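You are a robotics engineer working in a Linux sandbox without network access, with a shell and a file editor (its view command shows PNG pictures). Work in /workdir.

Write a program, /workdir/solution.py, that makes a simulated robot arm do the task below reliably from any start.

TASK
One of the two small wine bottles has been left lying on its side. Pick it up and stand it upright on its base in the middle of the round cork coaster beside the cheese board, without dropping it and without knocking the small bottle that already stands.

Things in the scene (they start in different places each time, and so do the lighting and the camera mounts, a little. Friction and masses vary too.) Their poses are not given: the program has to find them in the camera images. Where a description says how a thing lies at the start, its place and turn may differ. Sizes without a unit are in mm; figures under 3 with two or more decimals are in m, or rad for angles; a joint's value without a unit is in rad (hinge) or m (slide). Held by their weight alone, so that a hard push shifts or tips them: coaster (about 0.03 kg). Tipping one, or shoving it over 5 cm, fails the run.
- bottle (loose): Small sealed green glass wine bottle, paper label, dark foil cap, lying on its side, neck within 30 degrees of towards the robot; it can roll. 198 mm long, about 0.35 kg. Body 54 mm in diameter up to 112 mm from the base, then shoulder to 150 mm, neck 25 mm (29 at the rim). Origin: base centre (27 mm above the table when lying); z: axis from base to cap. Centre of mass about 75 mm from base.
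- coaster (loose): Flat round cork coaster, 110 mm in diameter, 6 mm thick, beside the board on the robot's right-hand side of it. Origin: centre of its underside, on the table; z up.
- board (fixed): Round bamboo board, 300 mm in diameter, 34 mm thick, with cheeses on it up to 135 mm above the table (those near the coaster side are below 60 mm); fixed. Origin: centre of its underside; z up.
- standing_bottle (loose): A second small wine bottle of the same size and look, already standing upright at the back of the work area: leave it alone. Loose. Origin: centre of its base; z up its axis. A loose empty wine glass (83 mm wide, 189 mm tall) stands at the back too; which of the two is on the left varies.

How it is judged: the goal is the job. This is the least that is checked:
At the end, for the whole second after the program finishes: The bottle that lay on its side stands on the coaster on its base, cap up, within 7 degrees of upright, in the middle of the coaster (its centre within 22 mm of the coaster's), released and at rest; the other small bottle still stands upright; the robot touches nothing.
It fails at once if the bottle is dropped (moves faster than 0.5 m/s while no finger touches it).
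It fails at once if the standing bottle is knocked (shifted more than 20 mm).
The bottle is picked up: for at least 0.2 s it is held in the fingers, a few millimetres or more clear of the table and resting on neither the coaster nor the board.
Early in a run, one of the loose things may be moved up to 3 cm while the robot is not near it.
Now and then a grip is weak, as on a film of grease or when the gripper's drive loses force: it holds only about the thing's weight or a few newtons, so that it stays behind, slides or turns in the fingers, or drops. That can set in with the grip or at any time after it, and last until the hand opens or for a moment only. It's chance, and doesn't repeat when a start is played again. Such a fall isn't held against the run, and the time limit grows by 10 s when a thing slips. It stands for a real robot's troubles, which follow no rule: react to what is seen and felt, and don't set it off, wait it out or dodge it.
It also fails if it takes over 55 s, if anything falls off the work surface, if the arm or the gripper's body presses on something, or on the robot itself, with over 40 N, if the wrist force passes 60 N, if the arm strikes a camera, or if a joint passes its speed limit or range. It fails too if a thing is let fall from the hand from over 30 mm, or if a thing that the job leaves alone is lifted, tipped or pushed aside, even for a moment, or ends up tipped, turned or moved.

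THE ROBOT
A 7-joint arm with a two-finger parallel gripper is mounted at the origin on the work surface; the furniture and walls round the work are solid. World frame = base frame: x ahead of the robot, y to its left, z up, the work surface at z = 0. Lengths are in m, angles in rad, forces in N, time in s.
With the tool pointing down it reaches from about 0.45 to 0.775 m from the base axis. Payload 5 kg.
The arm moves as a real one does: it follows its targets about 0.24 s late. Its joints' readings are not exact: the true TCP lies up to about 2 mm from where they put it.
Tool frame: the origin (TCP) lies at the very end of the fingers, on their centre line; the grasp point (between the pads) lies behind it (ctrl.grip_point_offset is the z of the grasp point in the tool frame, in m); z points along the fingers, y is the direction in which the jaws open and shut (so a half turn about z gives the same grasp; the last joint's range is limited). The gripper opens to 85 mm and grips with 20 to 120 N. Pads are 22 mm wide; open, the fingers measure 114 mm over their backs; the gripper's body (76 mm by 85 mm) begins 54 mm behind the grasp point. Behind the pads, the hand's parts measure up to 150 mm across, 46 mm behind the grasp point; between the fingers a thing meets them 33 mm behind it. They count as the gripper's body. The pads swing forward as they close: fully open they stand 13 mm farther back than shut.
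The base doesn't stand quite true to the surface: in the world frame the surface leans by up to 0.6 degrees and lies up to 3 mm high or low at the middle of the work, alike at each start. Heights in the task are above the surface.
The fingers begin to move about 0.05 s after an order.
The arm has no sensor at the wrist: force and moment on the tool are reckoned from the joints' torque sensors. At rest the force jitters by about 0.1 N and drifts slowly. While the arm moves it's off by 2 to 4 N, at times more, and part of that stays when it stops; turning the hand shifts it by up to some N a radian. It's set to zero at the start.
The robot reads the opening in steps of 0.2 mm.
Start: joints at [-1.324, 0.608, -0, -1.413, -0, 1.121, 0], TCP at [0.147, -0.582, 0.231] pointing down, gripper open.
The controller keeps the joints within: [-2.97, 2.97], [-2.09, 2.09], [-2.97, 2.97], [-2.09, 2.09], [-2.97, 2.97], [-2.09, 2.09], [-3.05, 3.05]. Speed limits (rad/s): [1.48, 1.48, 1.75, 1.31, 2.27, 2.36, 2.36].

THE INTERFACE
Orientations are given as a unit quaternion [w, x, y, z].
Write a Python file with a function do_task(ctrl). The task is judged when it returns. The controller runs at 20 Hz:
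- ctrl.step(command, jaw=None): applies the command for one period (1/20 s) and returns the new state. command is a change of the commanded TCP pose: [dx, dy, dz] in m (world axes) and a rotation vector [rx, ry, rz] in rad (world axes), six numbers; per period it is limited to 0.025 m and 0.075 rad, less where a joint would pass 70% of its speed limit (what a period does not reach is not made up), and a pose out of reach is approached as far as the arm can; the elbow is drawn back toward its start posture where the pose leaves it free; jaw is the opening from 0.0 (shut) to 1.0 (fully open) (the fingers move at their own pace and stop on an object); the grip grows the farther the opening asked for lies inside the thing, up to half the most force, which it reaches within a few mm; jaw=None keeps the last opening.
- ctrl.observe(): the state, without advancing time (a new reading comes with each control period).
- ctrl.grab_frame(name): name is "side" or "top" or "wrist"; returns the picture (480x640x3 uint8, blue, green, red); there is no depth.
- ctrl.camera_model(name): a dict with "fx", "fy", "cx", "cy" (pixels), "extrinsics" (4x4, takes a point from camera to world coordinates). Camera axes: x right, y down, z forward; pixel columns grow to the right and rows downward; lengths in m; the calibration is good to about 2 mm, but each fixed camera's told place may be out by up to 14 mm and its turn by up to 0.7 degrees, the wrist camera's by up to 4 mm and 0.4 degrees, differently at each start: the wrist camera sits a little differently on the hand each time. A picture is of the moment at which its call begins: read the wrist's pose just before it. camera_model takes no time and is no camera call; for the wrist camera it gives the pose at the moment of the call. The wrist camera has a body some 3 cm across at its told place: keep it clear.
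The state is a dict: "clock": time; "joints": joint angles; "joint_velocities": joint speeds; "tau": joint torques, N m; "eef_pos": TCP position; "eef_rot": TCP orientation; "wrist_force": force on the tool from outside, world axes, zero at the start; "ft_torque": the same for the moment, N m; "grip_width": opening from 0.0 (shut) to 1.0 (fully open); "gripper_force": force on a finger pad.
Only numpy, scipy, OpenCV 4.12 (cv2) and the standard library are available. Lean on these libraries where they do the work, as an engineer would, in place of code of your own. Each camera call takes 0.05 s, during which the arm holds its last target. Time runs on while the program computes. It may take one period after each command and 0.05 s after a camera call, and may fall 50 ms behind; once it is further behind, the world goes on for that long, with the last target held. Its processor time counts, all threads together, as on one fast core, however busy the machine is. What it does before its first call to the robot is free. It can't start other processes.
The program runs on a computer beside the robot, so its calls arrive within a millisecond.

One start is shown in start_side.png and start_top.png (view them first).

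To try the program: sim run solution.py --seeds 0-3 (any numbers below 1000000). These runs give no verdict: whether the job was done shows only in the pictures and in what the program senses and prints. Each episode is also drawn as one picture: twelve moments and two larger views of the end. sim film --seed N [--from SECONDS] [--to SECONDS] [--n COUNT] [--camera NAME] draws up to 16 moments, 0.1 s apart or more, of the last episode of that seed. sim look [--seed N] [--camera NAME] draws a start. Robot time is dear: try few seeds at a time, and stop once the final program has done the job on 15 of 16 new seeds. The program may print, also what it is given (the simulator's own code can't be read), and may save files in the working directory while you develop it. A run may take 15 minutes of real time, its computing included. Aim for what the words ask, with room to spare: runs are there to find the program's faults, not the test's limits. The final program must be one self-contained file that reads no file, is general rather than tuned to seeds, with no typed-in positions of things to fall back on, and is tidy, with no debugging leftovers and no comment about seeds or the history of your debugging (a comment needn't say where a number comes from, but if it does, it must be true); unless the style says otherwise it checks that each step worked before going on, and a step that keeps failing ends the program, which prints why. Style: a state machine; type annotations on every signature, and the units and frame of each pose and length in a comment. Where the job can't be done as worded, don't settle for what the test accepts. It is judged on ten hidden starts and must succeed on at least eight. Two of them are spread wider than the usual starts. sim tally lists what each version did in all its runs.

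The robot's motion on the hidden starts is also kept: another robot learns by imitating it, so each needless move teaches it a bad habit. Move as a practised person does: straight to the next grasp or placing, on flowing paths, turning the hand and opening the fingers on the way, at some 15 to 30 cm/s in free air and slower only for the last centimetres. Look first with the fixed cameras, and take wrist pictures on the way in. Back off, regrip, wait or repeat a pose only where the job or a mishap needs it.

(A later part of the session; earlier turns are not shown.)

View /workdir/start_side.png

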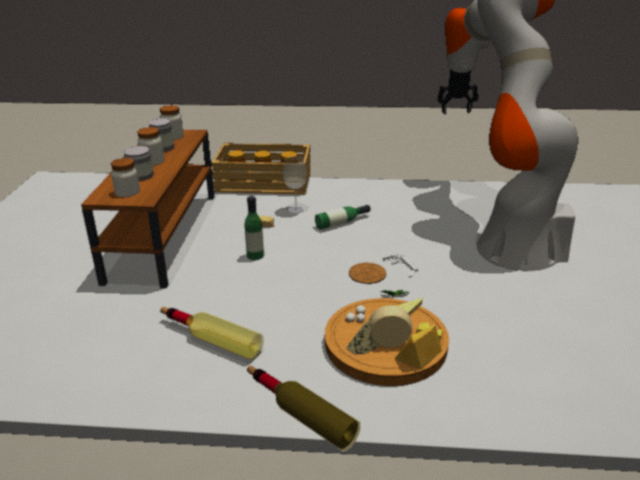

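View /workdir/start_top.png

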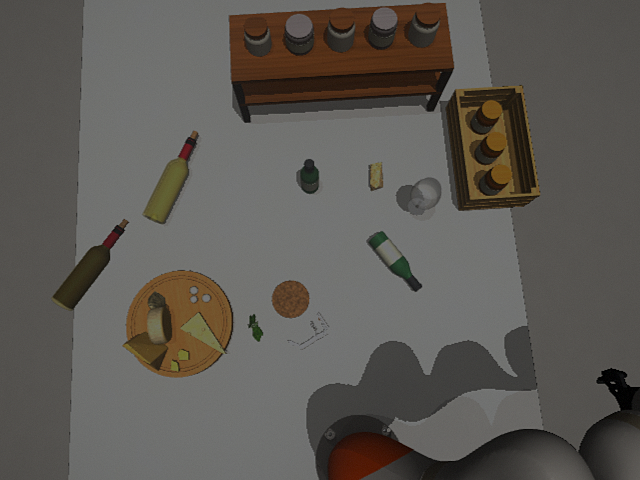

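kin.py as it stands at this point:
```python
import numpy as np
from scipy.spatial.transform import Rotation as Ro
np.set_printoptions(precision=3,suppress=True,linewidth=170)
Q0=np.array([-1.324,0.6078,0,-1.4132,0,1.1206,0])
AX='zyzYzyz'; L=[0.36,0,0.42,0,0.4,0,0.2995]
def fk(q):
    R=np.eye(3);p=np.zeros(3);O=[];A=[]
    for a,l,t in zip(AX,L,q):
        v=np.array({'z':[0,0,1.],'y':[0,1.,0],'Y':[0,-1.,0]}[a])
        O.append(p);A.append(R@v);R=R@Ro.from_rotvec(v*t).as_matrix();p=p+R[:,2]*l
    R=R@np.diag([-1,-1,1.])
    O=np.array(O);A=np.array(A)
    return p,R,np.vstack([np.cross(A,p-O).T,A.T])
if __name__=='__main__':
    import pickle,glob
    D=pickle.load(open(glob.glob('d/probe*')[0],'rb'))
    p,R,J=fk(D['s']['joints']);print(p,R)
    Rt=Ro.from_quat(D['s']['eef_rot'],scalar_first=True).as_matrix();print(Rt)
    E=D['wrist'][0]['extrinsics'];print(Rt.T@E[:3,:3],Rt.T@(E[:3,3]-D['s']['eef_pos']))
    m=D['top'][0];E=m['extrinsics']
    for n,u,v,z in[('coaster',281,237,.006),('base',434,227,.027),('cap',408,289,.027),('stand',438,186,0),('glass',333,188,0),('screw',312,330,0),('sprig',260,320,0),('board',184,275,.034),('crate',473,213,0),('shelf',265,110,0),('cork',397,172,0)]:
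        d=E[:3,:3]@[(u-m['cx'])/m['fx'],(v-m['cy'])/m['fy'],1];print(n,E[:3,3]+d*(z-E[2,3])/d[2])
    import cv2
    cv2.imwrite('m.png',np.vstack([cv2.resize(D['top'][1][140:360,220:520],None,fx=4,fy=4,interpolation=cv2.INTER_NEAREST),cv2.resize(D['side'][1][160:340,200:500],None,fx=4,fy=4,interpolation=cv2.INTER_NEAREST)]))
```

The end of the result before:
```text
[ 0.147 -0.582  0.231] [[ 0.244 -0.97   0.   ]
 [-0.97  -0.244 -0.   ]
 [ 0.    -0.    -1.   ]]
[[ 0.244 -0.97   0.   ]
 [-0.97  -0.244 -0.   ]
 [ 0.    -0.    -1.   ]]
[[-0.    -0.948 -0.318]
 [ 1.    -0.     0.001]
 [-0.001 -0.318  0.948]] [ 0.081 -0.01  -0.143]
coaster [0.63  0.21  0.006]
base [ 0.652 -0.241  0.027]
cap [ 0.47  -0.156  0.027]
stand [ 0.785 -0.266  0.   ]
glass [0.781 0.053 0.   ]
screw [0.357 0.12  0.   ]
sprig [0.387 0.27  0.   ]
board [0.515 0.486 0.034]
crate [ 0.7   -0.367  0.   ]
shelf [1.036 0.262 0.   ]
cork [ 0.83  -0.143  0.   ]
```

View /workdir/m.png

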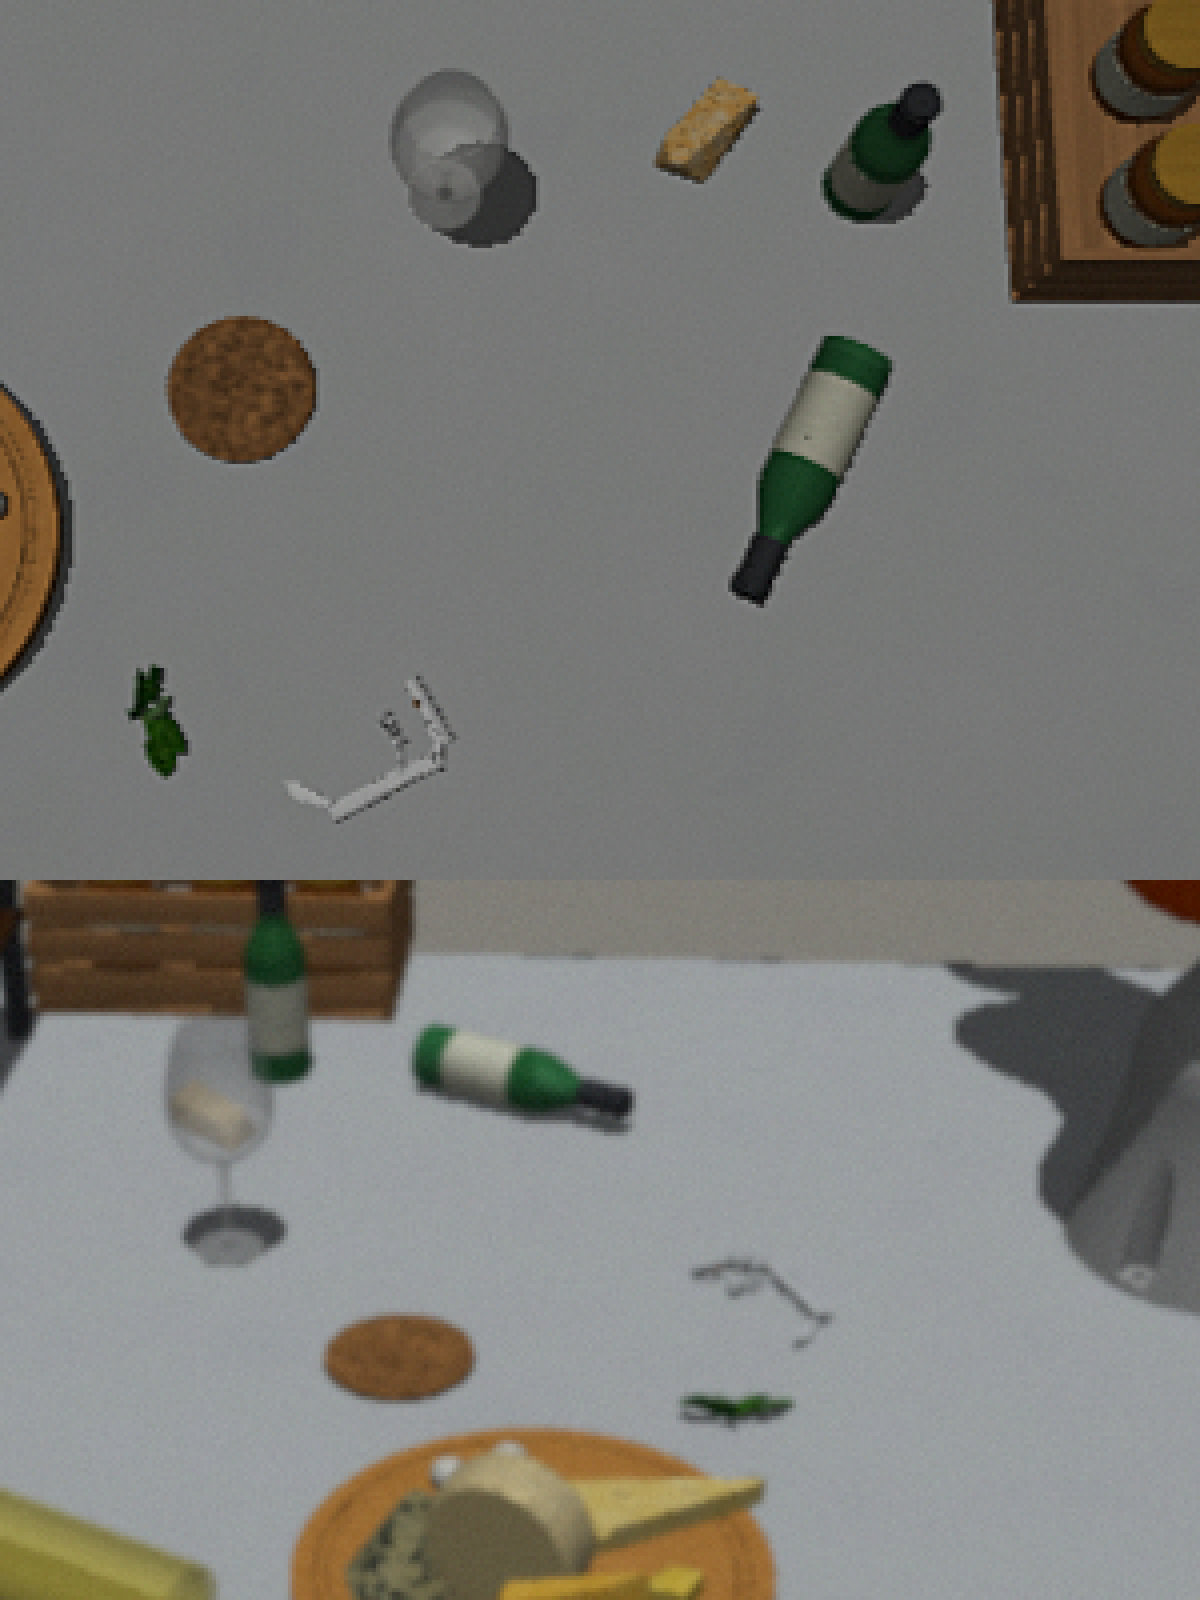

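```bash
cd /workdir; cat > feas.py <<'E'
from kin import *
Z=np.array([0,0,1.])
def tool(axis,side,th):
    # axis: base->cap, side: perpendicular approach direction
    z=side*np.cos(th)-axis*np.sin(th); x=-axis*np.cos(th)-side*np.sin(th)
    return np.c_[x,np.cross(z,x),z]
def follow(q,p1,R1,n=30,k=0.05):
    p0,R0,_=fk(q);rv=Ro.from_matrix(R1@R0.T).as_rotvec();Q=[]
    for s in np.linspace(0,1,n):
        for it in range(2):
            p,R,J=fk(q);e=np.r_[p0+s*(p1-p0)-p,Ro.from_matrix(Ro.from_rotvec(s*rv).as_matrix()@R0@R.T).as_rotvec()]
            Ji=J.T@np.linalg.inv(J@J.T+1e-4*np.eye(6));q=q+Ji@e+(np.eye(7)-np.linalg.pinv(J)@J)@(k*(Q0-q))
        Q.append(q)
    return np.array(Q)
if __name__=='__main__':
  for b,yaw in[((.584,-.21),155),((.53,-.18),170),((.6,-.07),210),((.5,-.1),180)]:
    a=np.array([np.cos(np.radians(yaw)),np.sin(np.radians(yaw)),0])
    for th in (15,30):
        R=tool(a,-Z,np.radians(th));g=np.r_[b,.027]+R[:,2]*.018
        Q1=follow(Q0,g+Z*.08,R);Q2=follow(Q1[-1],g,R,8)
        print(b,yaw,th,'pre',np.degrees(Q1[-1]).round(),'grasp',np.degrees(Q2[-1]).round())
        for c in[(.63,.21),(.47,.2)]:
          for py in(90,120):
            s=np.array([np.cos(np.radians(py)),np.sin(np.radians(py)),0]);R2=tool(Z,s,np.radians(th))
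            Q=follow(follow(Q2[-1],g+Z*.04,R,5)[-1],np.r_[c,.11]+R2[:,2]*.018,R2)
            print('     ',c,py,np.degrees(Q[-1]).round(),'max',np.degrees(abs(Q).max(0)).round(),'maxstep',np.degrees(abs(np.diff(Q,axis=0)).max()).round(1))
E
python3 feas.py
```

```text
(0.584, -0.21) 155 15 pre [-25.  42.   8. -96. -15.  28.  18.] grasp [-22.  50.   4. -96. -14.  20.  18.]
      (0.63, 0.21) 90 [-26.  76.  35. -73.  45.  63.  48.] max [26. 76. 35. 96. 45. 68. 48.] maxstep 4.0
      (0.63, 0.21) 120 [-10.  89.  30. -33.  32. 102.  57.] max [ 23.  89.  30.  96.  32. 102.  57.] maxstep 4.6
      (0.47, 0.2) 90 [ -38.   69.   37. -104.   49.   52.   31.] max [ 38.  69.  37. 104.  49.  58.  34.] maxstep 3.4
      (0.47, 0.2) 120 [-22.  72.  29. -79.  31.  81.  41.] max [23. 72. 29. 96. 31. 81. 41.] maxstep 4.0
(0.584, -0.21) 155 30 pre [ -14.   39.   -5. -108.   -8.    3.   16.] grasp [ -14.   49.   -6. -107.   -0.   -6.    9.]
      (0.63, 0.21) 90 [-21.  66.  29. -77.  41.  55.  55.] max [ 21.  66.  29. 108.  41.  57.  55.] maxstep 4.5
      (0.63, 0.21) 120 [ -9.  79.  25. -44.  27.  91.  56.] max [ 14.  79.  25. 108.  27.  91.  56.] maxstep 5.0
      (0.47, 0.2) 90 [ -32.   58.   34. -108.   48.   43.   38.] max [ 32.  58.  34. 108.  48.  46.  40.] maxstep 3.9
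      (0.47, 0.2) 120 [-19.  63.  27. -86.  28.  71.  44.] max [ 19.  63.  27. 108.  28.  71.  44.] maxstep 4.5
(0.53, -0.18) 170 15 pre [ -32.   37.   15. -107.  -16.   23.    3.] grasp [ -28.   46.   10. -106.  -17.   14.    4.]
      (0.63, 0.21) 90 [-26.  76.  35. -73.  45.  63.  48.] max [ 29.  76.  35. 107.  45.  68.  48.] maxstep 4.4
      (0.63, 0.21) 120 [-10.  89.  30. -33.  32. 102.  57.] max [ 29.  89.  30. 107.  32. 102.  57.] maxstep 4.8
      (0.47, 0.2) 90 [ -38.   69.   37. -104.   49.   52.   31.] max [ 38.  69.  37. 107.  49.  58.  32.] maxstep 3.9
      (0.47, 0.2) 120 [-22.  72.  29. -79.  31.  81.  41.] max [ 29.  72.  29. 107.  31.  81.  41.] maxstep 4.4
(0.53, -0.18) 170 30 pre [ -31.   35.   11. -118.   -8.   -2.   -5.] grasp [ -29.   46.    8. -117.   -6.  -12.   -9.]
      (0.63, 0.21) 90 [-21.  67.  30. -77.  41.  55.  55.] max [ 30.  67.  30. 118.  41.  56.  55.] maxstep 4.5
      (0.63, 0.21) 120 [ -9.  79.  25. -44.  27.  91.  56.] max [ 30.  79.  25. 118.  27.  91.  56.] maxstep 5.0
      (0.47, 0.2) 90 [ -33.   58.   35. -108.   47.   43.   39.] max [ 33.  58.  35. 118.  47.  45.  39.] maxstep 4.0
      (0.47, 0.2) 120 [-19.  63.  27. -86.  28.  71.  44.] max [ 30.  63.  27. 118.  28.  71.  44.] maxstep 4.5
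(0.6, -0.07) 210 15 pre [-33.  46.  30. -96. -21.  33. -26.] grasp [-30.  53.  26. -96. -24.  25. -24.]
      (0.63, 0.21) 90 [-26.  76.  34. -73.  45.  63.  48.] max [31. 76. 34. 96. 45. 76. 48.] maxstep 4.3
      (0.63, 0.21) 120 [-10.  89.  30. -33.  32. 102.  57.] max [ 31.  89.  30.  96.  32. 105.  57.] maxstep 4.5
      (0.47, 0.2) 90 [ -38.   69.   36. -104.   49.   52.   30.] max [ 38.  69.  36. 104.  49.  65.  30.] maxstep 3.7
      (0.47, 0.2) 120 [-21.  72.  28. -79.  32.  82.  40.] max [31. 72. 28. 96. 32. 85. 40.] maxstep 4.0
(0.6, -0.07) 210 30 pre [ -45.   48.   39. -105.  -17.   15.  -36.] grasp [ -42.   56.   34. -104.  -23.    7.  -34.]
      (0.63, 0.21) 90 [-21.  67.  30. -77.  40.  55.  55.] max [ 44.  67.  37. 105.  40.  59.  55.] maxstep 3.5
      (0.63, 0.21) 120 [ -9.  79.  25. -44.  26.  91.  56.] max [ 44.  79.  37. 105.  26.  91.  56.] maxstep 3.8
      (0.47, 0.2) 90 [ -33.   59.   35. -108.   47.   42.   39.] max [ 44.  59.  37. 108.  47.  47.  39.] maxstep 3.4
      (0.47, 0.2) 120 [-19.  63.  27. -86.  28.  71.  44.] max [ 44.  63.  37. 105.  28.  71.  44.] maxstep 3.3
(0.5, -0.1) 180 15 pre [ -27.   33.   17. -115.  -18.   19.    2.] grasp [ -21.   43.    9. -115.  -19.    8.    3.]
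      (0.63, 0.21) 90 [-26.  76.  35. -73.  45.  63.  48.] max [ 26.  76.  35. 115.  45.  67.  48.] maxstep 4.7
      (0.63, 0.21) 120 [-10.  89.  30. -33.  32. 102.  57.] max [ 23.  89.  30. 115.  32. 102.  57.] maxstep 5.2
      (0.47, 0.2) 90 [ -38.   69.   37. -104.   49.   52.   31.] max [ 38.  69.  37. 115.  49.  57.  31.] maxstep 4.2
      (0.47, 0.2) 120 [-22.  72.  29. -79.  31.  81.  41.] max [ 23.  72.  29. 115.  31.  81.  41.] maxstep 4.7
(0.5, -0.1) 180 30 pre [ -29.   32.   16. -126.   -6.   -6.  -12.] grasp [ -26.   45.   12. -124.   -5.  -17.  -15.]
      (0.63, 0.21) 90 [-21.  66.  29. -77.  41.  55.  55.] max [ 27.  66.  29. 125.  41.  56.  55.] maxstep 4.7
      (0.63, 0.21) 120 [ -9.  79.  25. -44.  27.  91.  56.] max [ 27.  79.  25. 125.  27.  91.  56.] maxstep 5.3
      (0.47, 0.2) 90 [ -33.   58.   35. -108.   47.   43.   39.] max [ 33.  58.  35. 125.  47.  44.  39.] maxstep 4.2
      (0.47, 0.2) 120 [-19.  63.  27. -86.  28.  71.  44.] max [ 27.  63.  27. 125.  28.  71.  44.] maxstep 4.8
```

```bash
cd /workdir; cat > probe2.py <<'E'
import numpy as np, cv2, pickle
from scipy.spatial.transform import Rotation as Ro
Z=np.array([0,0,1.])
def tool(axis,side,th):
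    z=side*np.cos(th)-axis*np.sin(th); x=-axis*np.cos(th)-side*np.sin(th)
    return np.c_[x,np.cross(z,x),z]
def do_task(ctrl):
    s=ctrl.observe();C=[s['eef_pos'].copy(),Ro.from_quat(s['eef_rot'],scalar_first=True).as_matrix()];log=[];pics=[]
    def step(p,R,jaw=None):
        s=ctrl.step(np.r_[p-C[0],Ro.from_matrix(R@C[1].T).as_rotvec()],jaw);C[:]=p,R;log.append((p,R,s));return s
    def pic(n,tag):
        s=ctrl.observe();m=ctrl.camera_model(n);pics.append((n,tag,s,m,ctrl.grab_frame(n)))
    def move(p1,R1,n,tag,every=0,jaw=None):
        p0,R0=C;rv=Ro.from_matrix(R1@R0.T).as_rotvec()
        for i in range(1,n+1):
            t=i/n;u=t*t*(3-2*t);step(p0+u*(p1-p0),Ro.from_rotvec(u*rv).as_matrix()@R0,jaw)
            if every and i%every==0:pic('wrist',tag)
    def hold(n,jaw=None):
        for i in range(n):step(*C,jaw)
    pic('top','start');pic('side','start')
    a=np.array([.47-.652,-.156+.241,0]);a/=np.linalg.norm(a);b=np.array([.652,-.241,.027]);th=np.radians(25)
    R=tool(a,-Z,th);g=b+a*.076+R[:,2]*.018
    move(g+Z*.1,R,60,'app',12);hold(12);pic('wrist','pre')
    m=pics[-1][3];im=pics[-1][4].astype(int);E=m['extrinsics']
    k=(im[...,1]-np.maximum(im[...,0],im[...,2]))>.2*im[...,1]+3
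    v,u=np.nonzero(k);d=np.c_[(u-m['cx'])/m['fx'],(v-m['cy'])/m['fy'],np.ones(len(u))]@E[:3,:3].T
    P=E[:3,3]+d*((.027-E[2,3])/d[:,2:]);l=(P-b)@R[:,1];al=(P-b)@a;ok=(abs(l)<.06)&(al>-.04)&(al<.05)
    dl=np.mean(np.percentile(l[ok],[2,98]));print('lateral',dl);g=g+R[:,1]*dl
    move(g,R,24,'down',12);hold(10);pic('wrist','at');hold(20,0.);pic('wrist','grip')
    move(g+Z*.06,R,16,'lift',8)
    R2=tool(Z,np.array([0,1.,0]),th);c=np.array([.63,.21,.082])+R2[:,2]*.018
    move(c+Z*.04,R2,70,'carry',10);hold(12);pic('wrist','over');pic('top','over');pic('side','over')
    move(c+Z*.015,R2,14,'low');hold(8);pic('wrist','low');f0=log[-1][2]['wrist_force'][2]
    for i in range(70):
        s=step(C[0]-Z*.0005,R2)
        if s['wrist_force'][2]-f0>8:break
    hold(12);pic('wrist','touch');hold(16,1.);pic('wrist','open')
    move(C[0]-R2[:,2]*.09,R2,20,'back',10);hold(10);pic('wrist','end');pic('top','end');pic('side','end')
    pickle.dump((log,pics),open('d/p2.pkl','wb'))
E
sim run probe2.py --seeds 0; python3 -c "
import pickle,cv2,numpy as np
log,pics=pickle.load(open('d/p2.pkl','rb'))
I=[]
for n,t,s,m,im in pics:
    if n=='wrist':
        i=cv2.resize(im,(400,300));cv2.putText(i,'%s %.2f'%(t,s['clock']),(5,20),0,.6,(0,255,255),2);I.append(i)
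while len(I)%5:I.append(I[0]*0)
cv2.imwrite('m.png',np.vstack([np.hstack(I[i:i+5]) for i in range(0,len(I),5)]))"; ls pics
```

View /workdir/m.png

```text
seed 0: ran (20.15 s)
  peaks (forces smoothed over 0.04 s; joint_speed as a share of its limit): {'wrist_N': 41.27, 'joint_speed': 0.38}
  printed:
    lateral 0.0013409129117330255
seed 0 drawn, picture: /workdir/pics/film_2_0.png
1 run
film_2_0.png
look_1.png
look_2.png
look_3.png
look_4.png
look_5.png
look_6.png
look_7.png
look_8.png
```

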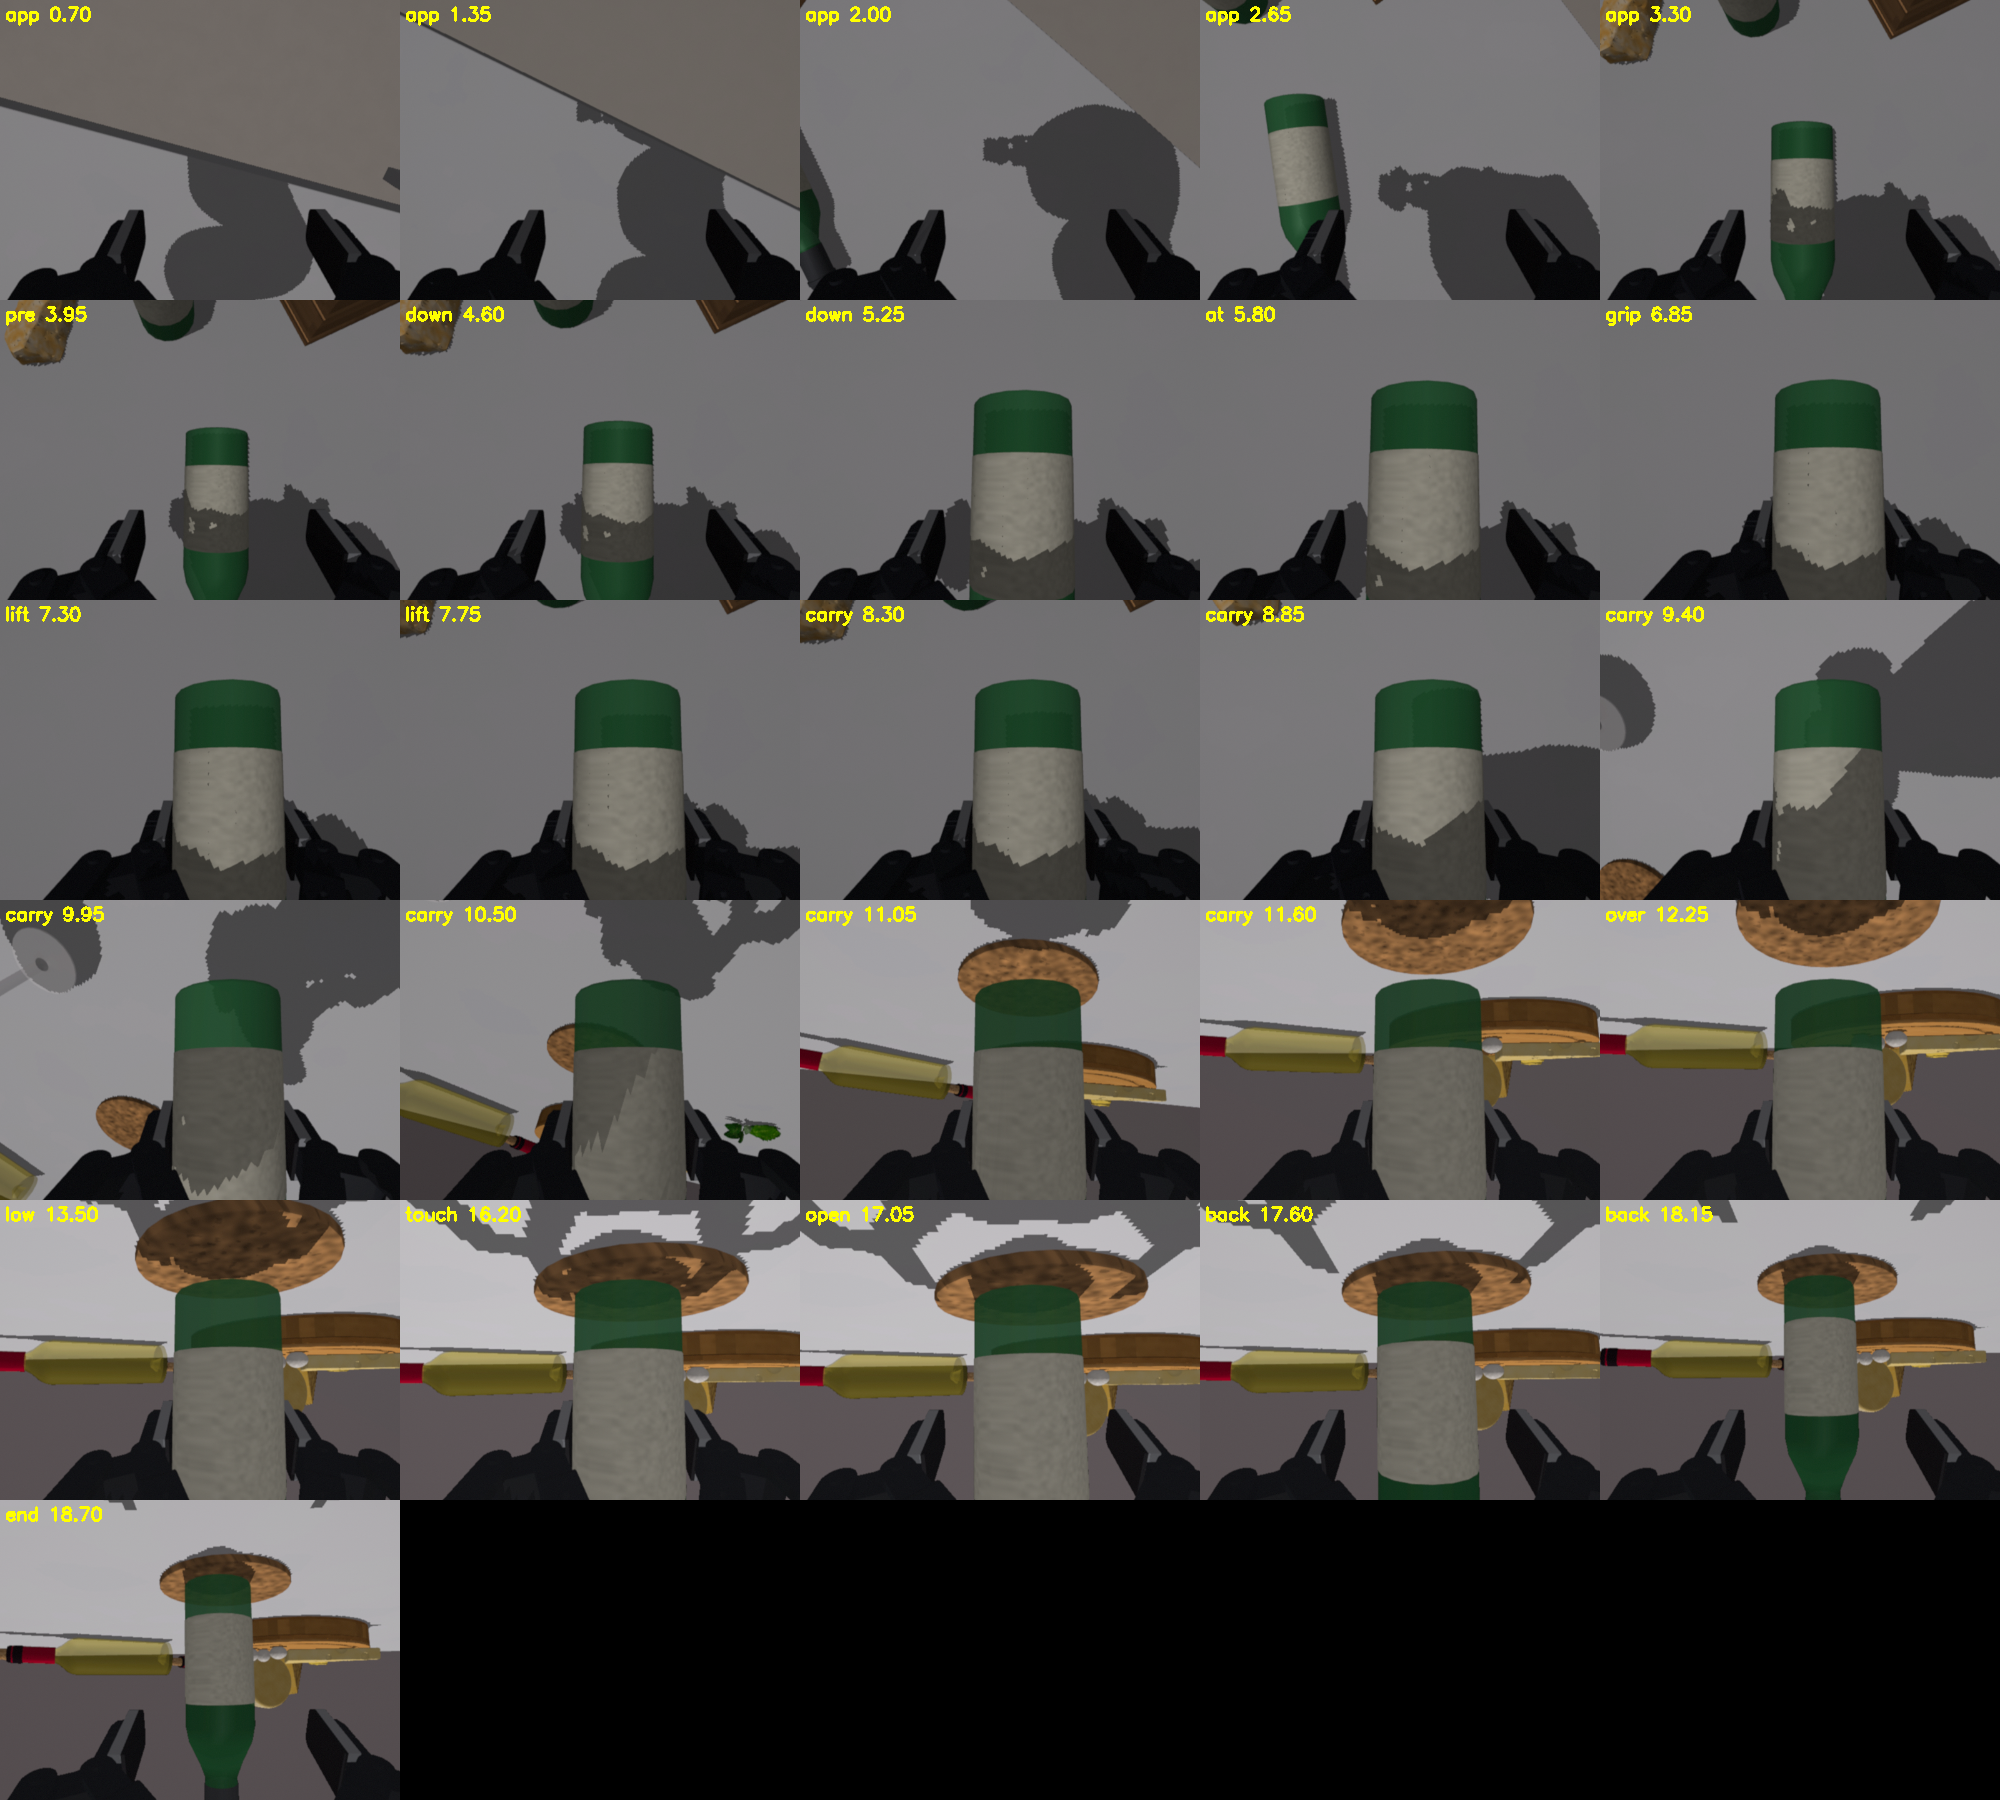

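```bash
cd /workdir; cat > an.py <<'E'
from kin import *
import pickle
log,pics=pickle.load(open('d/p2.pkl','rb'))
for i,(p,R,s) in enumerate(log):
    Rm=Ro.from_quat(s['eef_rot'],scalar_first=True).as_matrix()
    if i%4==0 or 16.3>s['clock']>15 or 5.8<s['clock']<6.6:
        print('%.2f'%s['clock'],(p*1e3).round(1),((s['eef_pos']-p)*1e3).round(1),'%.1f'%np.degrees(Ro.from_matrix(Rm@R.T).magnitude()),s['wrist_force'].round(1),s['ft_torque'].round(2),'%.1f %.0f'%(s['grip_width']*85,s['gripper_force']),np.degrees(s['joints']).round().astype(int))
E
python3 an.py
```

View /workdir/pics/film_2_0.png

```text
0.15 [ 146.9 -581.5  231.2] [-0.4 -0.3  0.1] 0.0 [ 0.  0. -0.] [-0.01  0.01 -0.  ] 84.9 0 [-76  35   0 -81   0  64   0]
0.35 [ 155.3 -574.5  229. ] [-7.6 -6.4  2.1] 1.0 [-1.1 -1.6  0.3] [-0.24  0.15 -0.07] 84.9 0 [-76  35   0 -81   0  64   0]
0.55 [ 173.5 -559.4  224. ] [-18.2 -15.3   4.9] 2.3 [-1.9 -1.7 -0.9] [-0.23  0.31 -0.08] 84.9 0 [-75  34   0 -83   0  63   0]
0.80 [ 200.  -537.3  216.8] [-22.8 -19.4   6.2] 2.9 [-0.9  2.1 -1. ] [0.32 0.28 0.08] 84.9 0 [-74  32   1 -86   0  60   0]
1.00 [ 233.2 -509.6  207.8] [-34.5 -29.4   9.4] 4.4 [-1.2  0.1 -1.3] [0.13 0.27 0.04] 84.9 0 [-72  31   2 -90   0  57   0]
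1.20 [ 271.5 -477.6  197.3] [-42.1 -36.3  11.5] 5.4 [-1.3  0.9 -1.4] [0.21 0.35 0.03] 84.9 0 [-70  29   4 -94   0  52   0]
1.45 [ 313.4 -442.7  185.9] [-37.4 -32.8  10.2] 4.9 [-0.9  1.5 -2. ] [0.25 0.51 0.02] 84.9 0 [ -65   27    6 -100   -1   46    1]
1.65 [ 357.2 -406.2  174. ] [-46.9 -40.6  12.7] 6.1 [-0.9  0.8 -3. ] [0.28 0.46 0.07] 84.9 0 [ -62   27    7 -103   -1   41    2]
1.85 [ 401.5 -369.3  162. ] [-50.2 -43.8  13.6] 6.5 [-3.3 -0.8 -2. ] [ 0.03  0.87 -0.08] 84.9 0 [ -57   26    8 -106   -2   36    4]
2.10 [ 444.5 -333.4  150.3] [-39.6 -35.   10.7] 5.1 [-4.4  1.  -4.3] [ 0.19  1.38 -0.03] 84.9 0 [ -50   27    8 -108   -4   30    7]
2.30 [ 484.8 -299.8  139.3] [-44.4 -38.7  12.1] 5.7 [-6.9  1.2 -2.3] [0.35 1.52 0.06] 84.9 0 [ -45   28    8 -109   -6   26   10]
2.50 [ 520.7 -269.8  129.5] [-42.4 -37.1  11.5] 5.5 [-4.8 -1.5 -5. ] [-0.04  1.48 -0.13] 84.9 0 [ -38   30    7 -109   -8   22   12]
2.75 [ 550.8 -244.8  121.4] [-28.7 -25.3   7.8] 3.7 [-5.4 -0.8 -3.7] [-0.05  1.58 -0.15] 84.9 0 [ -31   32    5 -108  -11   19   15]
2.95 [ 573.3 -226.   115.2] [-26.3 -22.7   7.2] 3.4 [-4.8 -0.8 -1.9] [ 0.06  1.29 -0.08] 84.9 0 [ -26   34    3 -107  -12   17   17]
3.15 [ 586.8 -214.7  111.6] [-18.1 -15.6   5. ] 2.3 [-5.4 -2.7 -4.9] [-0.27  1.72 -0.26] 84.9 0 [ -23   35    2 -106  -12   15   18]
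3.40 [ 590.  -212.1  110.7] [-5.  -4.2  1.3] 0.6 [-7.4 -1.8 -3. ] [-0.11  1.87 -0.15] 84.9 0 [ -20   37    1 -105  -13   14   18]
3.60 [ 590.  -212.1  110.7] [-1.1 -0.9  0.3] 0.1 [-8.6 -1.  -3.5] [ 0.01  2.03 -0.06] 84.9 0 [ -19   37    0 -105  -12   14   18]
3.80 [ 590.  -212.1  110.7] [-0.2 -0.2  0. ] 0.0 [-8.4 -1.4 -3.9] [-0.05  2.05 -0.09] 84.9 0 [ -19   37    0 -105  -12   14   17]
4.05 [ 590.  -212.1  110.2] [-0.  -0.   0.5] 0.0 [-8.5 -1.4 -3.8] [-0.05  2.06 -0.09] 84.9 0 [ -18   37    0 -105  -11   14   17]
4.25 [ 590.  -212.2   99.5] [0.1 0.1 9.7] 0.0 [-7.1 -1.4 -2.8] [-0.04  1.79 -0.09] 84.9 0 [ -18   37    0 -105  -11   14   17]
4.45 [ 589.9 -212.4   79. ] [ 0.2  0.2 20.7] 0.0 [-6.7 -1.7 -4.3] [-0.12  1.87 -0.13] 84.9 0 [ -18   38   -1 -105  -11   12   16]
4.70 [ 589.7 -212.7   54.5] [ 0.3  0.3 21.7] 0.0 [-7.1 -1.  -3. ] [ 0.05  1.7  -0.06] 84.9 0 [ -17   41   -2 -105  -10   10   16]
4.90 [ 589.6 -213.    31.2] [ 0.4  0.3 25.5] 0.0 [-6.7 -1.4 -3.6] [-0.03  1.8  -0.09] 84.9 0 [ -17   43   -2 -105  -10    8   16]
5.10 [ 589.5 -213.2   15. ] [ 0.3  0.3 20.6] 0.0 [-7.1 -1.9 -3.2] [-0.11  1.75 -0.14] 84.9 0 [ -16   46   -3 -104   -9    5   16]
5.35 [ 589.5 -213.3   10.7] [0.  0.1 6. ] 0.0 [-6.7 -1.3 -3.8] [-0.02  1.75 -0.08] 84.9 0 [ -16   48   -4 -104   -9    3   16]
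5.55 [ 589.5 -213.3   10.7] [-0.   0.   1.3] 0.0 [-6.2 -2.  -3.2] [-0.11  1.67 -0.16] 84.9 0 [ -16   49   -4 -104   -8    3   15]
5.75 [ 589.5 -213.3   10.7] [-0.   0.   0.2] 0.0 [-6.2 -2.3 -3.2] [-0.17  1.66 -0.18] 84.9 0 [ -16   49   -4 -104   -8    3   15]
5.90 [ 589.5 -213.3   10.7] [-0.   0.   0.1] 0.0 [-6.3 -2.1 -3.2] [-0.13  1.65 -0.18] 84.9 0 [ -16   49   -4 -104   -7    3   15]
5.95 [ 589.5 -213.3   10.7] [-0.  0.  0.] 0.0 [-6.2 -2.2 -3.3] [-0.15  1.66 -0.19] 79.5 0 [ -16   49   -4 -104   -7    3   15]
6.00 [ 589.5 -213.3   10.7] [-0.  0.  0.] 0.0 [-6.1 -2.1 -3.3] [-0.14  1.67 -0.16] 72.9 0 [ -16   49   -4 -104   -7    3   15]
6.05 [ 589.5 -213.3   10.7] [-0.  0.  0.] 0.0 [-6.3 -2.1 -3.2] [-0.14  1.68 -0.18] 65.9 0 [ -16   49   -4 -104   -7    3   14]
6.10 [ 589.5 -213.3   10.7] [-0.  0.  0.] 0.0 [-7.3  4.6  2.7] [1.47 1.11 0.57] 58.8 5 [ -16   49   -4 -104   -7    3   14]
6.15 [ 589.5 -213.3   10.7] [0.1 0.1 0.1] 0.0 [-14.6   1.9  19.6] [-0.11  1.72 -0.15] 53.4 58 [ -16   49   -4 -104   -7    3   14]
6.20 [ 589.5 -213.3   10.7] [0.2 0.  0.3] 0.0 [-12.4   2.   11.3] [ 0.03  1.69 -0.1 ] 53.2 60 [ -16   49   -4 -104   -7    3   14]
6.25 [ 589.5 -213.3   10.7] [0.2 0.  0.3] 0.0 [-12.4   2.   11.3] [ 0.04  1.7  -0.1 ] 53.2 60 [ -16   49   -4 -104   -7    3   14]
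6.30 [ 589.5 -213.3   10.7] [0.1 0.  0.3] 0.0 [-12.4   2.   11.4] [ 0.02  1.69 -0.1 ] 53.2 60 [ -16   49   -4 -104   -7    3   14]
6.35 [ 589.5 -213.3   10.7] [0.2 0.  0.3] 0.0 [-12.4   2.1  11.5] [ 0.04  1.69 -0.08] 53.2 60 [ -16   49   -4 -104   -7    3   14]
6.40 [ 589.5 -213.3   10.7] [0.2 0.  0.3] 0.0 [-12.5   2.   11.5] [ 0.04  1.7  -0.09] 53.2 60 [ -16   49   -4 -104   -6    3   14]
6.45 [ 589.5 -213.3   10.7] [0.2 0.1 0.3] 0.0 [-12.5   2.1  11.4] [ 0.04  1.69 -0.09] 53.2 60 [ -16   49   -4 -104   -6    3   14]
6.50 [ 589.5 -213.3   10.7] [0.2 0.1 0.3] 0.0 [-12.4   2.1  11.6] [ 0.05  1.68 -0.08] 53.2 60 [ -16   49   -4 -104   -6    3   14]
6.55 [ 589.5 -213.3   10.7] [0.2 0.  0.3] 0.0 [-12.5   2.   11.5] [ 0.04  1.68 -0.08] 53.2 60 [ -16   49   -4 -104   -6    3   14]
6.60 [ 589.5 -213.3   10.7] [0.1 0.  0.3] 0.0 [-12.4   2.   11.5] [ 0.03  1.69 -0.09] 53.2 60 [ -16   49   -4 -104   -6    3   13]
6.80 [ 589.5 -213.3   10.7] [0.2 0.1 0.3] 0.0 [-12.5   2.2  11.6] [ 0.05  1.68 -0.08] 53.2 60 [ -16   49   -4 -104   -6    3   13]
7.05 [ 589.5 -213.3   16.2] [ 0.1  0.1 -5.1] 0.0 [-5.8 -1.  -3.2] [ 0.08  1.6  -0.07] 53.2 63 [ -16   49   -4 -104   -5    3   13]
7.25 [ 589.5 -213.3   35.1] [ -0.2   0.1 -18.3] 0.0 [-5.1 -1.2 -9.4] [ 0.11  1.97 -0.08] 53.2 63 [ -16   48   -4 -104   -5    3   12]
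7.50 [ 589.5 -213.3   56.8] [ -0.1   0.  -21.2] 0.0 [-4.3 -1.7 -8. ] [ 0.04  1.77 -0.14] 53.2 63 [ -16   46   -4 -104   -5    5   12]
7.70 [ 589.5 -213.3   70. ] [ -0.    0.  -16.9] 0.0 [-4.6 -0.2 -8.1] [ 0.24  1.85 -0.01] 53.2 63 [ -16   44   -4 -104   -5    7   12]
7.95 [ 589.7 -210.9   70.9] [-0.3 -2.3 -3.7] 0.5 [-4.9 -0.9 -7.4] [ 0.13  1.85 -0.04] 53.2 63 [ -16   42   -3 -105   -5    9   11]
8.15 [ 590.6 -201.    71.9] [-1.1 -9.4 -1.8] 2.3 [-5.  -1.2 -7. ] [ 0.12  1.75 -0.07] 53.2 63 [ -16   42   -3 -104   -4   10   11]
8.40 [ 592.2 -184.1   73.6] [ -1.5 -14.4  -1.8] 3.5 [-7.3 -1.5 -5.5] [ 0.01  1.98 -0.08] 53.2 63 [ -16   41   -2 -103   -3   13   12]
8.60 [ 594.3 -161.4   75.8] [ -2.3 -23.7  -2.8] 5.7 [-5.8 -2.8 -7. ] [-0.24  1.8  -0.14] 53.2 63 [ -16   41   -1 -102   -1   17   13]
8.80 [ 596.8 -133.7   78.6] [ -2.9 -30.9  -3.7] 7.4 [-5.5 -1.2 -6.1] [-0.1   1.58  0.03] 53.2 63 [-16  42   0 -99   1  22  15]
9.05 [ 599.7 -102.1   81.7] [ -2.9 -32.   -3.9] 7.6 [-7.9 -2.6 -5.9] [-0.48  1.8   0.06] 53.2 63 [-16  43   2 -96   4  30  18]
9.25 [602.9 -67.5  85.2] [ -3.6 -38.9  -4.8] 9.3 [-5.8 -1.2 -2.9] [-0.31  1.2   0.17] 53.2 63 [-16  44   4 -93   7  36  20]
9.50 [606.3 -31.   88.8] [ -3.1 -33.9  -4.5] 8.1 [-3.   0.5 -4.7] [-0.38  0.78  0.17] 53.2 63 [-17  46   6 -88  12  44  25]
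9.70 [609.7   6.5  92.5] [ -3.8 -41.1  -5.1] 9.9 [-4.2 -2.5 -2.7] [-0.84  0.72  0.16] 53.2 63 [-17  48   8 -86  15  49  28]
9.90 [613.2  44.   96.3] [ -4.1 -43.3  -5.5] 10.5 [-4.2 -1.3  0.8] [-0.54  0.48  0.29] 53.2 63 [-17  50  10 -83  19  53  32]
10.15 [616.6  80.6  99.9] [ -3.6 -37.3  -4.8] 9.1 [-1.   0.4  1.1] [-0.4  -0.09  0.13] 53.2 63 [-18  53  13 -80  24  58  36]
10.35 [619.7 115.1 103.3] [ -3.8 -39.5  -5. ] 9.7 [-2.9 -2.1  1.3] [-0.8   0.15  0.25] 53.2 63 [-18  55  15 -78  28  60  40]
10.60 [622.7 146.7 106.5] [ -3.  -29.5  -3.9] 7.3 [-0.9 -0.9  1.8] [-0.75 -0.14  0.08] 53.2 63 [-19  58  18 -77  33  62  44]
10.80 [625.2 174.4 109.2] [ -3.  -30.9  -3.8] 7.6 [-1.  -2.1  2.5] [-0.78 -0.2   0.04] 53.2 63 [-19  60  20 -76  36  62  46]
11.00 [627.3 197.2 111.5] [ -2.7 -27.4  -3.4] 6.8 [ 0.4 -2.  -0.1] [-1.18 -0.23 -0.12] 53.2 63 [-20  62  22 -76  40  62  48]
11.25 [628.9 214.  113.2] [ -1.8 -18.1  -2.3] 4.5 [-1.4 -3.7  1.2] [-1.24 -0.07  0.04] 53.2 63 [-20  64  24 -76  43  61  49]
11.45 [629.8 224.  114.2] [ -1.3 -13.1  -1.7] 3.2 [ 0.2 -3.3  1.1] [-1.2  -0.24 -0.19] 53.2 63 [-20  66  26 -77  45  60  50]
11.70 [630.  226.3 114.4] [-0.4 -3.6 -0.7] 0.9 [ 1.  -3.1  2.3] [-1.01 -0.35 -0.32] 53.2 63 [-21  67  27 -77  46  60  51]
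11.90 [630.  226.3 114.4] [-0.1 -0.8 -0.3] 0.2 [ 2.4 -3.8  1.7] [-1.16 -0.42 -0.54] 53.2 63 [-21  67  28 -77  46  60  51]
12.10 [630.  226.3 114.4] [-0.  -0.2 -0.2] 0.0 [ 2.4 -4.   1.5] [-1.2  -0.43 -0.55] 53.2 63 [-21  67  28 -77  46  59  51]
12.45 [630.  226.3 114. ] [-0.  -0.1  0.1] 0.0 [ 2.2 -3.8  1.6] [-1.2  -0.41 -0.49] 53.2 63 [-21  67  28 -77  46  59  51]
12.65 [630.  226.3 107.1] [-0.  -0.1  6.1] 0.0 [ 2.4 -3.3  2.2] [-1.1  -0.44 -0.51] 53.2 63 [-21  67  29 -77  46  59  51]
12.85 [630.  226.3  96.7] [ 0.  -0.1 10.6] 0.0 [ 2.7 -2.6  3.2] [-0.86 -0.53 -0.53] 53.2 63 [-21  68  29 -77  46  59  51]
13.05 [630.  226.3  89.8] [-0.  -0.1  8.5] 0.0 [ 2.8 -4.   3.2] [-0.96 -0.54 -0.6 ] 53.2 63 [-21  69  29 -76  45  59  51]
13.25 [630.  226.3  89.4] [-0.  -0.1  2.3] 0.0 [ 1.4 -4.   2.7] [-1.01 -0.4  -0.38] 53.2 63 [-21  70  29 -76  45  58  50]
13.45 [630.  226.3  89.4] [-0.  -0.1  0.3] 0.0 [-0.2 -3.9  3.4] [-0.91 -0.3  -0.16] 53.2 63 [-21  70  29 -76  45  58  50]
13.70 [630.  226.3  87.9] [-0.  -0.1  1.2] 0.0 [-0.  -4.1  3.5] [-0.94 -0.31 -0.19] 53.2 63 [-21  70  29 -76  45  58  50]
13.90 [630.  226.3  85.9] [-0.  -0.1  1.9] 0.0 [-0.1 -3.1  3.8] [-0.81 -0.3  -0.12] 53.2 63 [-22  71  29 -76  44  58  50]
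14.10 [630.  226.3  83.9] [-0.  -0.1  2.1] 0.0 [-0.5 -3.   3.9] [-0.79 -0.28 -0.06] 53.2 63 [-22  71  29 -75  44  58  50]
14.30 [630.  226.3  81.9] [-0.  -0.1  2.1] 0.0 [-0.7 -3.   3.8] [-0.78 -0.26 -0.02] 53.2 63 [-22  71  30 -75  44  58  50]
14.50 [630.  226.3  79.9] [-0.  -0.1  2.1] 0.0 [-0.3 -3.5  4. ] [-0.81 -0.32 -0.13] 53.2 63 [-22  71  30 -75  44  58  50]
14.70 [630.  226.3  77.9] [-0.  -0.1  2.1] 0.0 [-0.1 -3.7  2.8] [-0.99 -0.26 -0.15] 53.2 63 [-22  72  30 -75  44  58  50]
14.90 [630.  226.3  75.9] [-0.  -0.1  2.1] 0.0 [ 0.3 -4.   3. ] [-0.98 -0.32 -0.25] 53.2 63 [-22  72  30 -75  44  58  50]
15.05 [630.  226.3  74.4] [-0.  -0.1  2.1] 0.0 [ 0.1 -4.   3.3] [-0.94 -0.31 -0.19] 53.2 63 [-22  72  30 -75  44  57  50]
15.10 [630.  226.3  73.9] [-0.  -0.1  2.1] 0.0 [-0.  -3.7  3.4] [-0.91 -0.3  -0.15] 53.2 63 [-22  72  30 -75  43  57  50]
15.15 [630.  226.3  73.4] [-0.  -0.1  2.1] 0.0 [-0.7 -4.1  3.3] [-0.94 -0.24 -0.09] 53.2 63 [-22  72  30 -75  43  57  50]
15.20 [630.  226.3  72.9] [-0.  -0.1  2.1] 0.0 [-0.4 -4.3  3.8] [-0.89 -0.3  -0.12] 53.2 63 [-22  72  30 -75  43  57  50]
15.25 [630.  226.3  72.4] [-0.  -0.1  2.1] 0.0 [-0.1 -4.2  3.7] [-0.92 -0.31 -0.19] 53.2 63 [-22  72  30 -75  43  57  50]
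15.30 [630.  226.3  71.9] [-0.  -0.1  2.1] 0.0 [ 0.1 -4.6  3.6] [-0.95 -0.31 -0.22] 53.2 63 [-22  72  30 -75  43  57  50]
15.35 [630.  226.3  71.4] [-0.  -0.1  2.1] 0.0 [-0.  -4.5  3.3] [-0.99 -0.29 -0.18] 53.2 63 [-22  72  30 -75  43  57  50]
15.40 [630.  226.3  70.9] [-0.  -0.1  2.1] 0.0 [-0.3 -4.5  3. ] [-1.04 -0.26 -0.17] 53.2 63 [-22  72  30 -75  43  57  50]
15.45 [630.  226.3  70.4] [-0.  -0.1  2.1] 0.0 [-0.2 -4.3  3. ] [-1.03 -0.27 -0.16] 53.2 63 [-22  73  30 -75  43  57  50]
15.50 [630.  226.3  69.9] [-0.  -0.1  2.1] 0.0 [-0.6 -4.7  3.2] [-0.99 -0.22 -0.1 ] 53.2 63 [-22  73  30 -75  43  57  50]
15.55 [630.  226.3  69.4] [-0.  -0.   2.3] 0.0 [-1.5 -5.8 10.3] [ 0.13 -0.24 -0.01] 53.2 64 [-22  73  30 -75  43  57  50]
15.60 [630.  226.3  68.9] [-0.   0.1  2.7] 0.0 [-2.3 -7.1 16.7] [ 1.07 -0.19  0.14] 53.2 64 [-22  73  30 -75  43  57  50]
15.65 [630.  226.3  68.9] [-0.1  0.2  2.6] 0.1 [-2.9 -8.6 23.5] [ 2.09 -0.14  0.27] 53.2 65 [-22  73  30 -75  43  57  50]
15.70 [630.  226.3  68.9] [-0.1  0.3  2.5] 0.1 [-4.  -9.6 29.7] [ 3.06 -0.05  0.46] 53.2 65 [-22  73  30 -75  43  57  50]
15.75 [630.  226.3  68.9] [-0.1  0.4  2.4] 0.2 [ -4.7 -11.   34.3] [3.75 0.04 0.58] 53.2 65 [-22  73  30 -75  43  57  50]
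15.80 [630.  226.3  68.9] [-0.   0.5  2.3] 0.2 [ -5.6 -11.7  37.5] [4.21 0.13 0.72] 53.2 65 [-22  73  30 -75  43  57  50]
15.85 [630.  226.3  68.9] [-0.   0.5  2.3] 0.2 [ -6.4 -12.5  40.1] [4.59 0.23 0.85] 53.2 65 [-22  73  30 -75  43  57  50]
15.90 [630.  226.3  68.9] [-0.   0.6  2.3] 0.2 [ -6.9 -12.8  41.7] [4.82 0.29 0.95] 53.2 66 [-22  73  30 -75  43  57  50]
15.95 [630.  226.3  68.9] [-0.1  0.6  2.3] 0.2 [ -7.3 -13.   42.9] [5.02 0.33 1.01] 53.2 66 [-22  73  30 -75  43  57  50]
16.00 [630.  226.3  68.9] [-0.1  0.6  2.3] 0.3 [ -7.5 -13.2  43.8] [5.14 0.34 1.06] 53.2 66 [-22  73  30 -75  43  57  50]
16.05 [630.  226.3  68.9] [-0.1  0.6  2.3] 0.3 [ -7.8 -13.4  44.4] [5.24 0.41 1.09] 53.2 66 [-22  73  30 -75  43  57  50]
16.10 [630.  226.3  68.9] [-0.1  0.6  2.3] 0.3 [ -7.7 -13.5  44.8] [5.3  0.41 1.1 ] 53.2 66 [-22  73  30 -75  43  57  50]
16.15 [630.  226.3  68.9] [-0.1  0.6  2.3] 0.3 [ -7.9 -13.6  44.9] [5.31 0.4  1.11] 53.2 66 [-22  73  30 -75  43  57  50]
16.20 [630.  226.3  68.9] [-0.1  0.6  2.3] 0.3 [ -7.9 -13.6  45. ] [5.33 0.42 1.12] 53.2 66 [-22  73  30 -75  43  57  50]
16.35 [630.  226.3  68.9] [0.1 0.2 0.9] 0.1 [-1.6 -4.6  6.4] [-0.37 -0.21  0.01] 59.0 0 [-22  73  30 -75  43  57  50]
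16.55 [630.  226.3  68.9] [-0. -0.  0.] 0.0 [-0.3 -3.7  6.3] [-0.38 -0.26 -0.13] 84.6 0 [-22  73  30 -75  43  57  50]
16.75 [630.  226.3  68.9] [-0.  0. -0.] 0.0 [-0.4 -3.6  6.2] [-0.39 -0.24 -0.13] 84.9 0 [-22  73  31 -75  43  57  50]
16.95 [630.  226.3  68.9] [-0.  0. -0.] 0.0 [-0.3 -3.7  6.2] [-0.38 -0.25 -0.13] 84.9 0 [-22  73  31 -75  43  57  50]
17.20 [630. 224.  70.] [-0.   2.3 -1.1] 0.0 [-0.3 -3.6  6.1] [-0.38 -0.23 -0.12] 84.9 0 [-22  73  31 -75  42  57  50]
17.40 [630.  208.7  77.1] [-0.1 14.3 -6.6] 0.0 [ 0.  -3.9  4.9] [-0.63 -0.25 -0.22] 84.9 0 [-23  73  31 -75  42  57  50]
17.60 [630.  185.5  87.9] [  0.   24.2 -11.3] 0.0 [-1.  -3.4  1.8] [-1.01 -0.01 -0.02] 84.9 0 [-24  72  30 -75  42  58  51]
17.85 [630.  162.4  98.7] [  0.1  24.3 -11.3] 0.0 [-0.2 -0.3  4.5] [-0.35 -0.19 -0.  ] 84.9 0 [-25  71  30 -75  41  61  51]
18.05 [630.  147.  105.9] [ 0.2 19.4 -9. ] 0.0 [ 2.8 -2.3  7.1] [-0.13 -0.55 -0.52] 84.9 0 [-27  70  29 -74  41  63  51]
18.30 [630.  144.7 106.9] [ 0.2  4.6 -2.2] 0.0 [ 1.8 -4.3  5.1] [-0.6  -0.38 -0.41] 84.9 0 [-28  69  29 -74  40  64  52]
18.50 [630.  144.7 106.9] [ 0.   1.  -0.5] 0.0 [ 1.2 -4.7  5.9] [-0.52 -0.4  -0.41] 84.9 0 [-28  69  29 -74  40  65  52]
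18.70 [630.  144.7 106.9] [ 0.   0.2 -0.1] 0.0 [ 1.3 -4.3  5.6] [-0.51 -0.35 -0.38] 84.9 0 [-28  69  29 -74  40  65  52]
```

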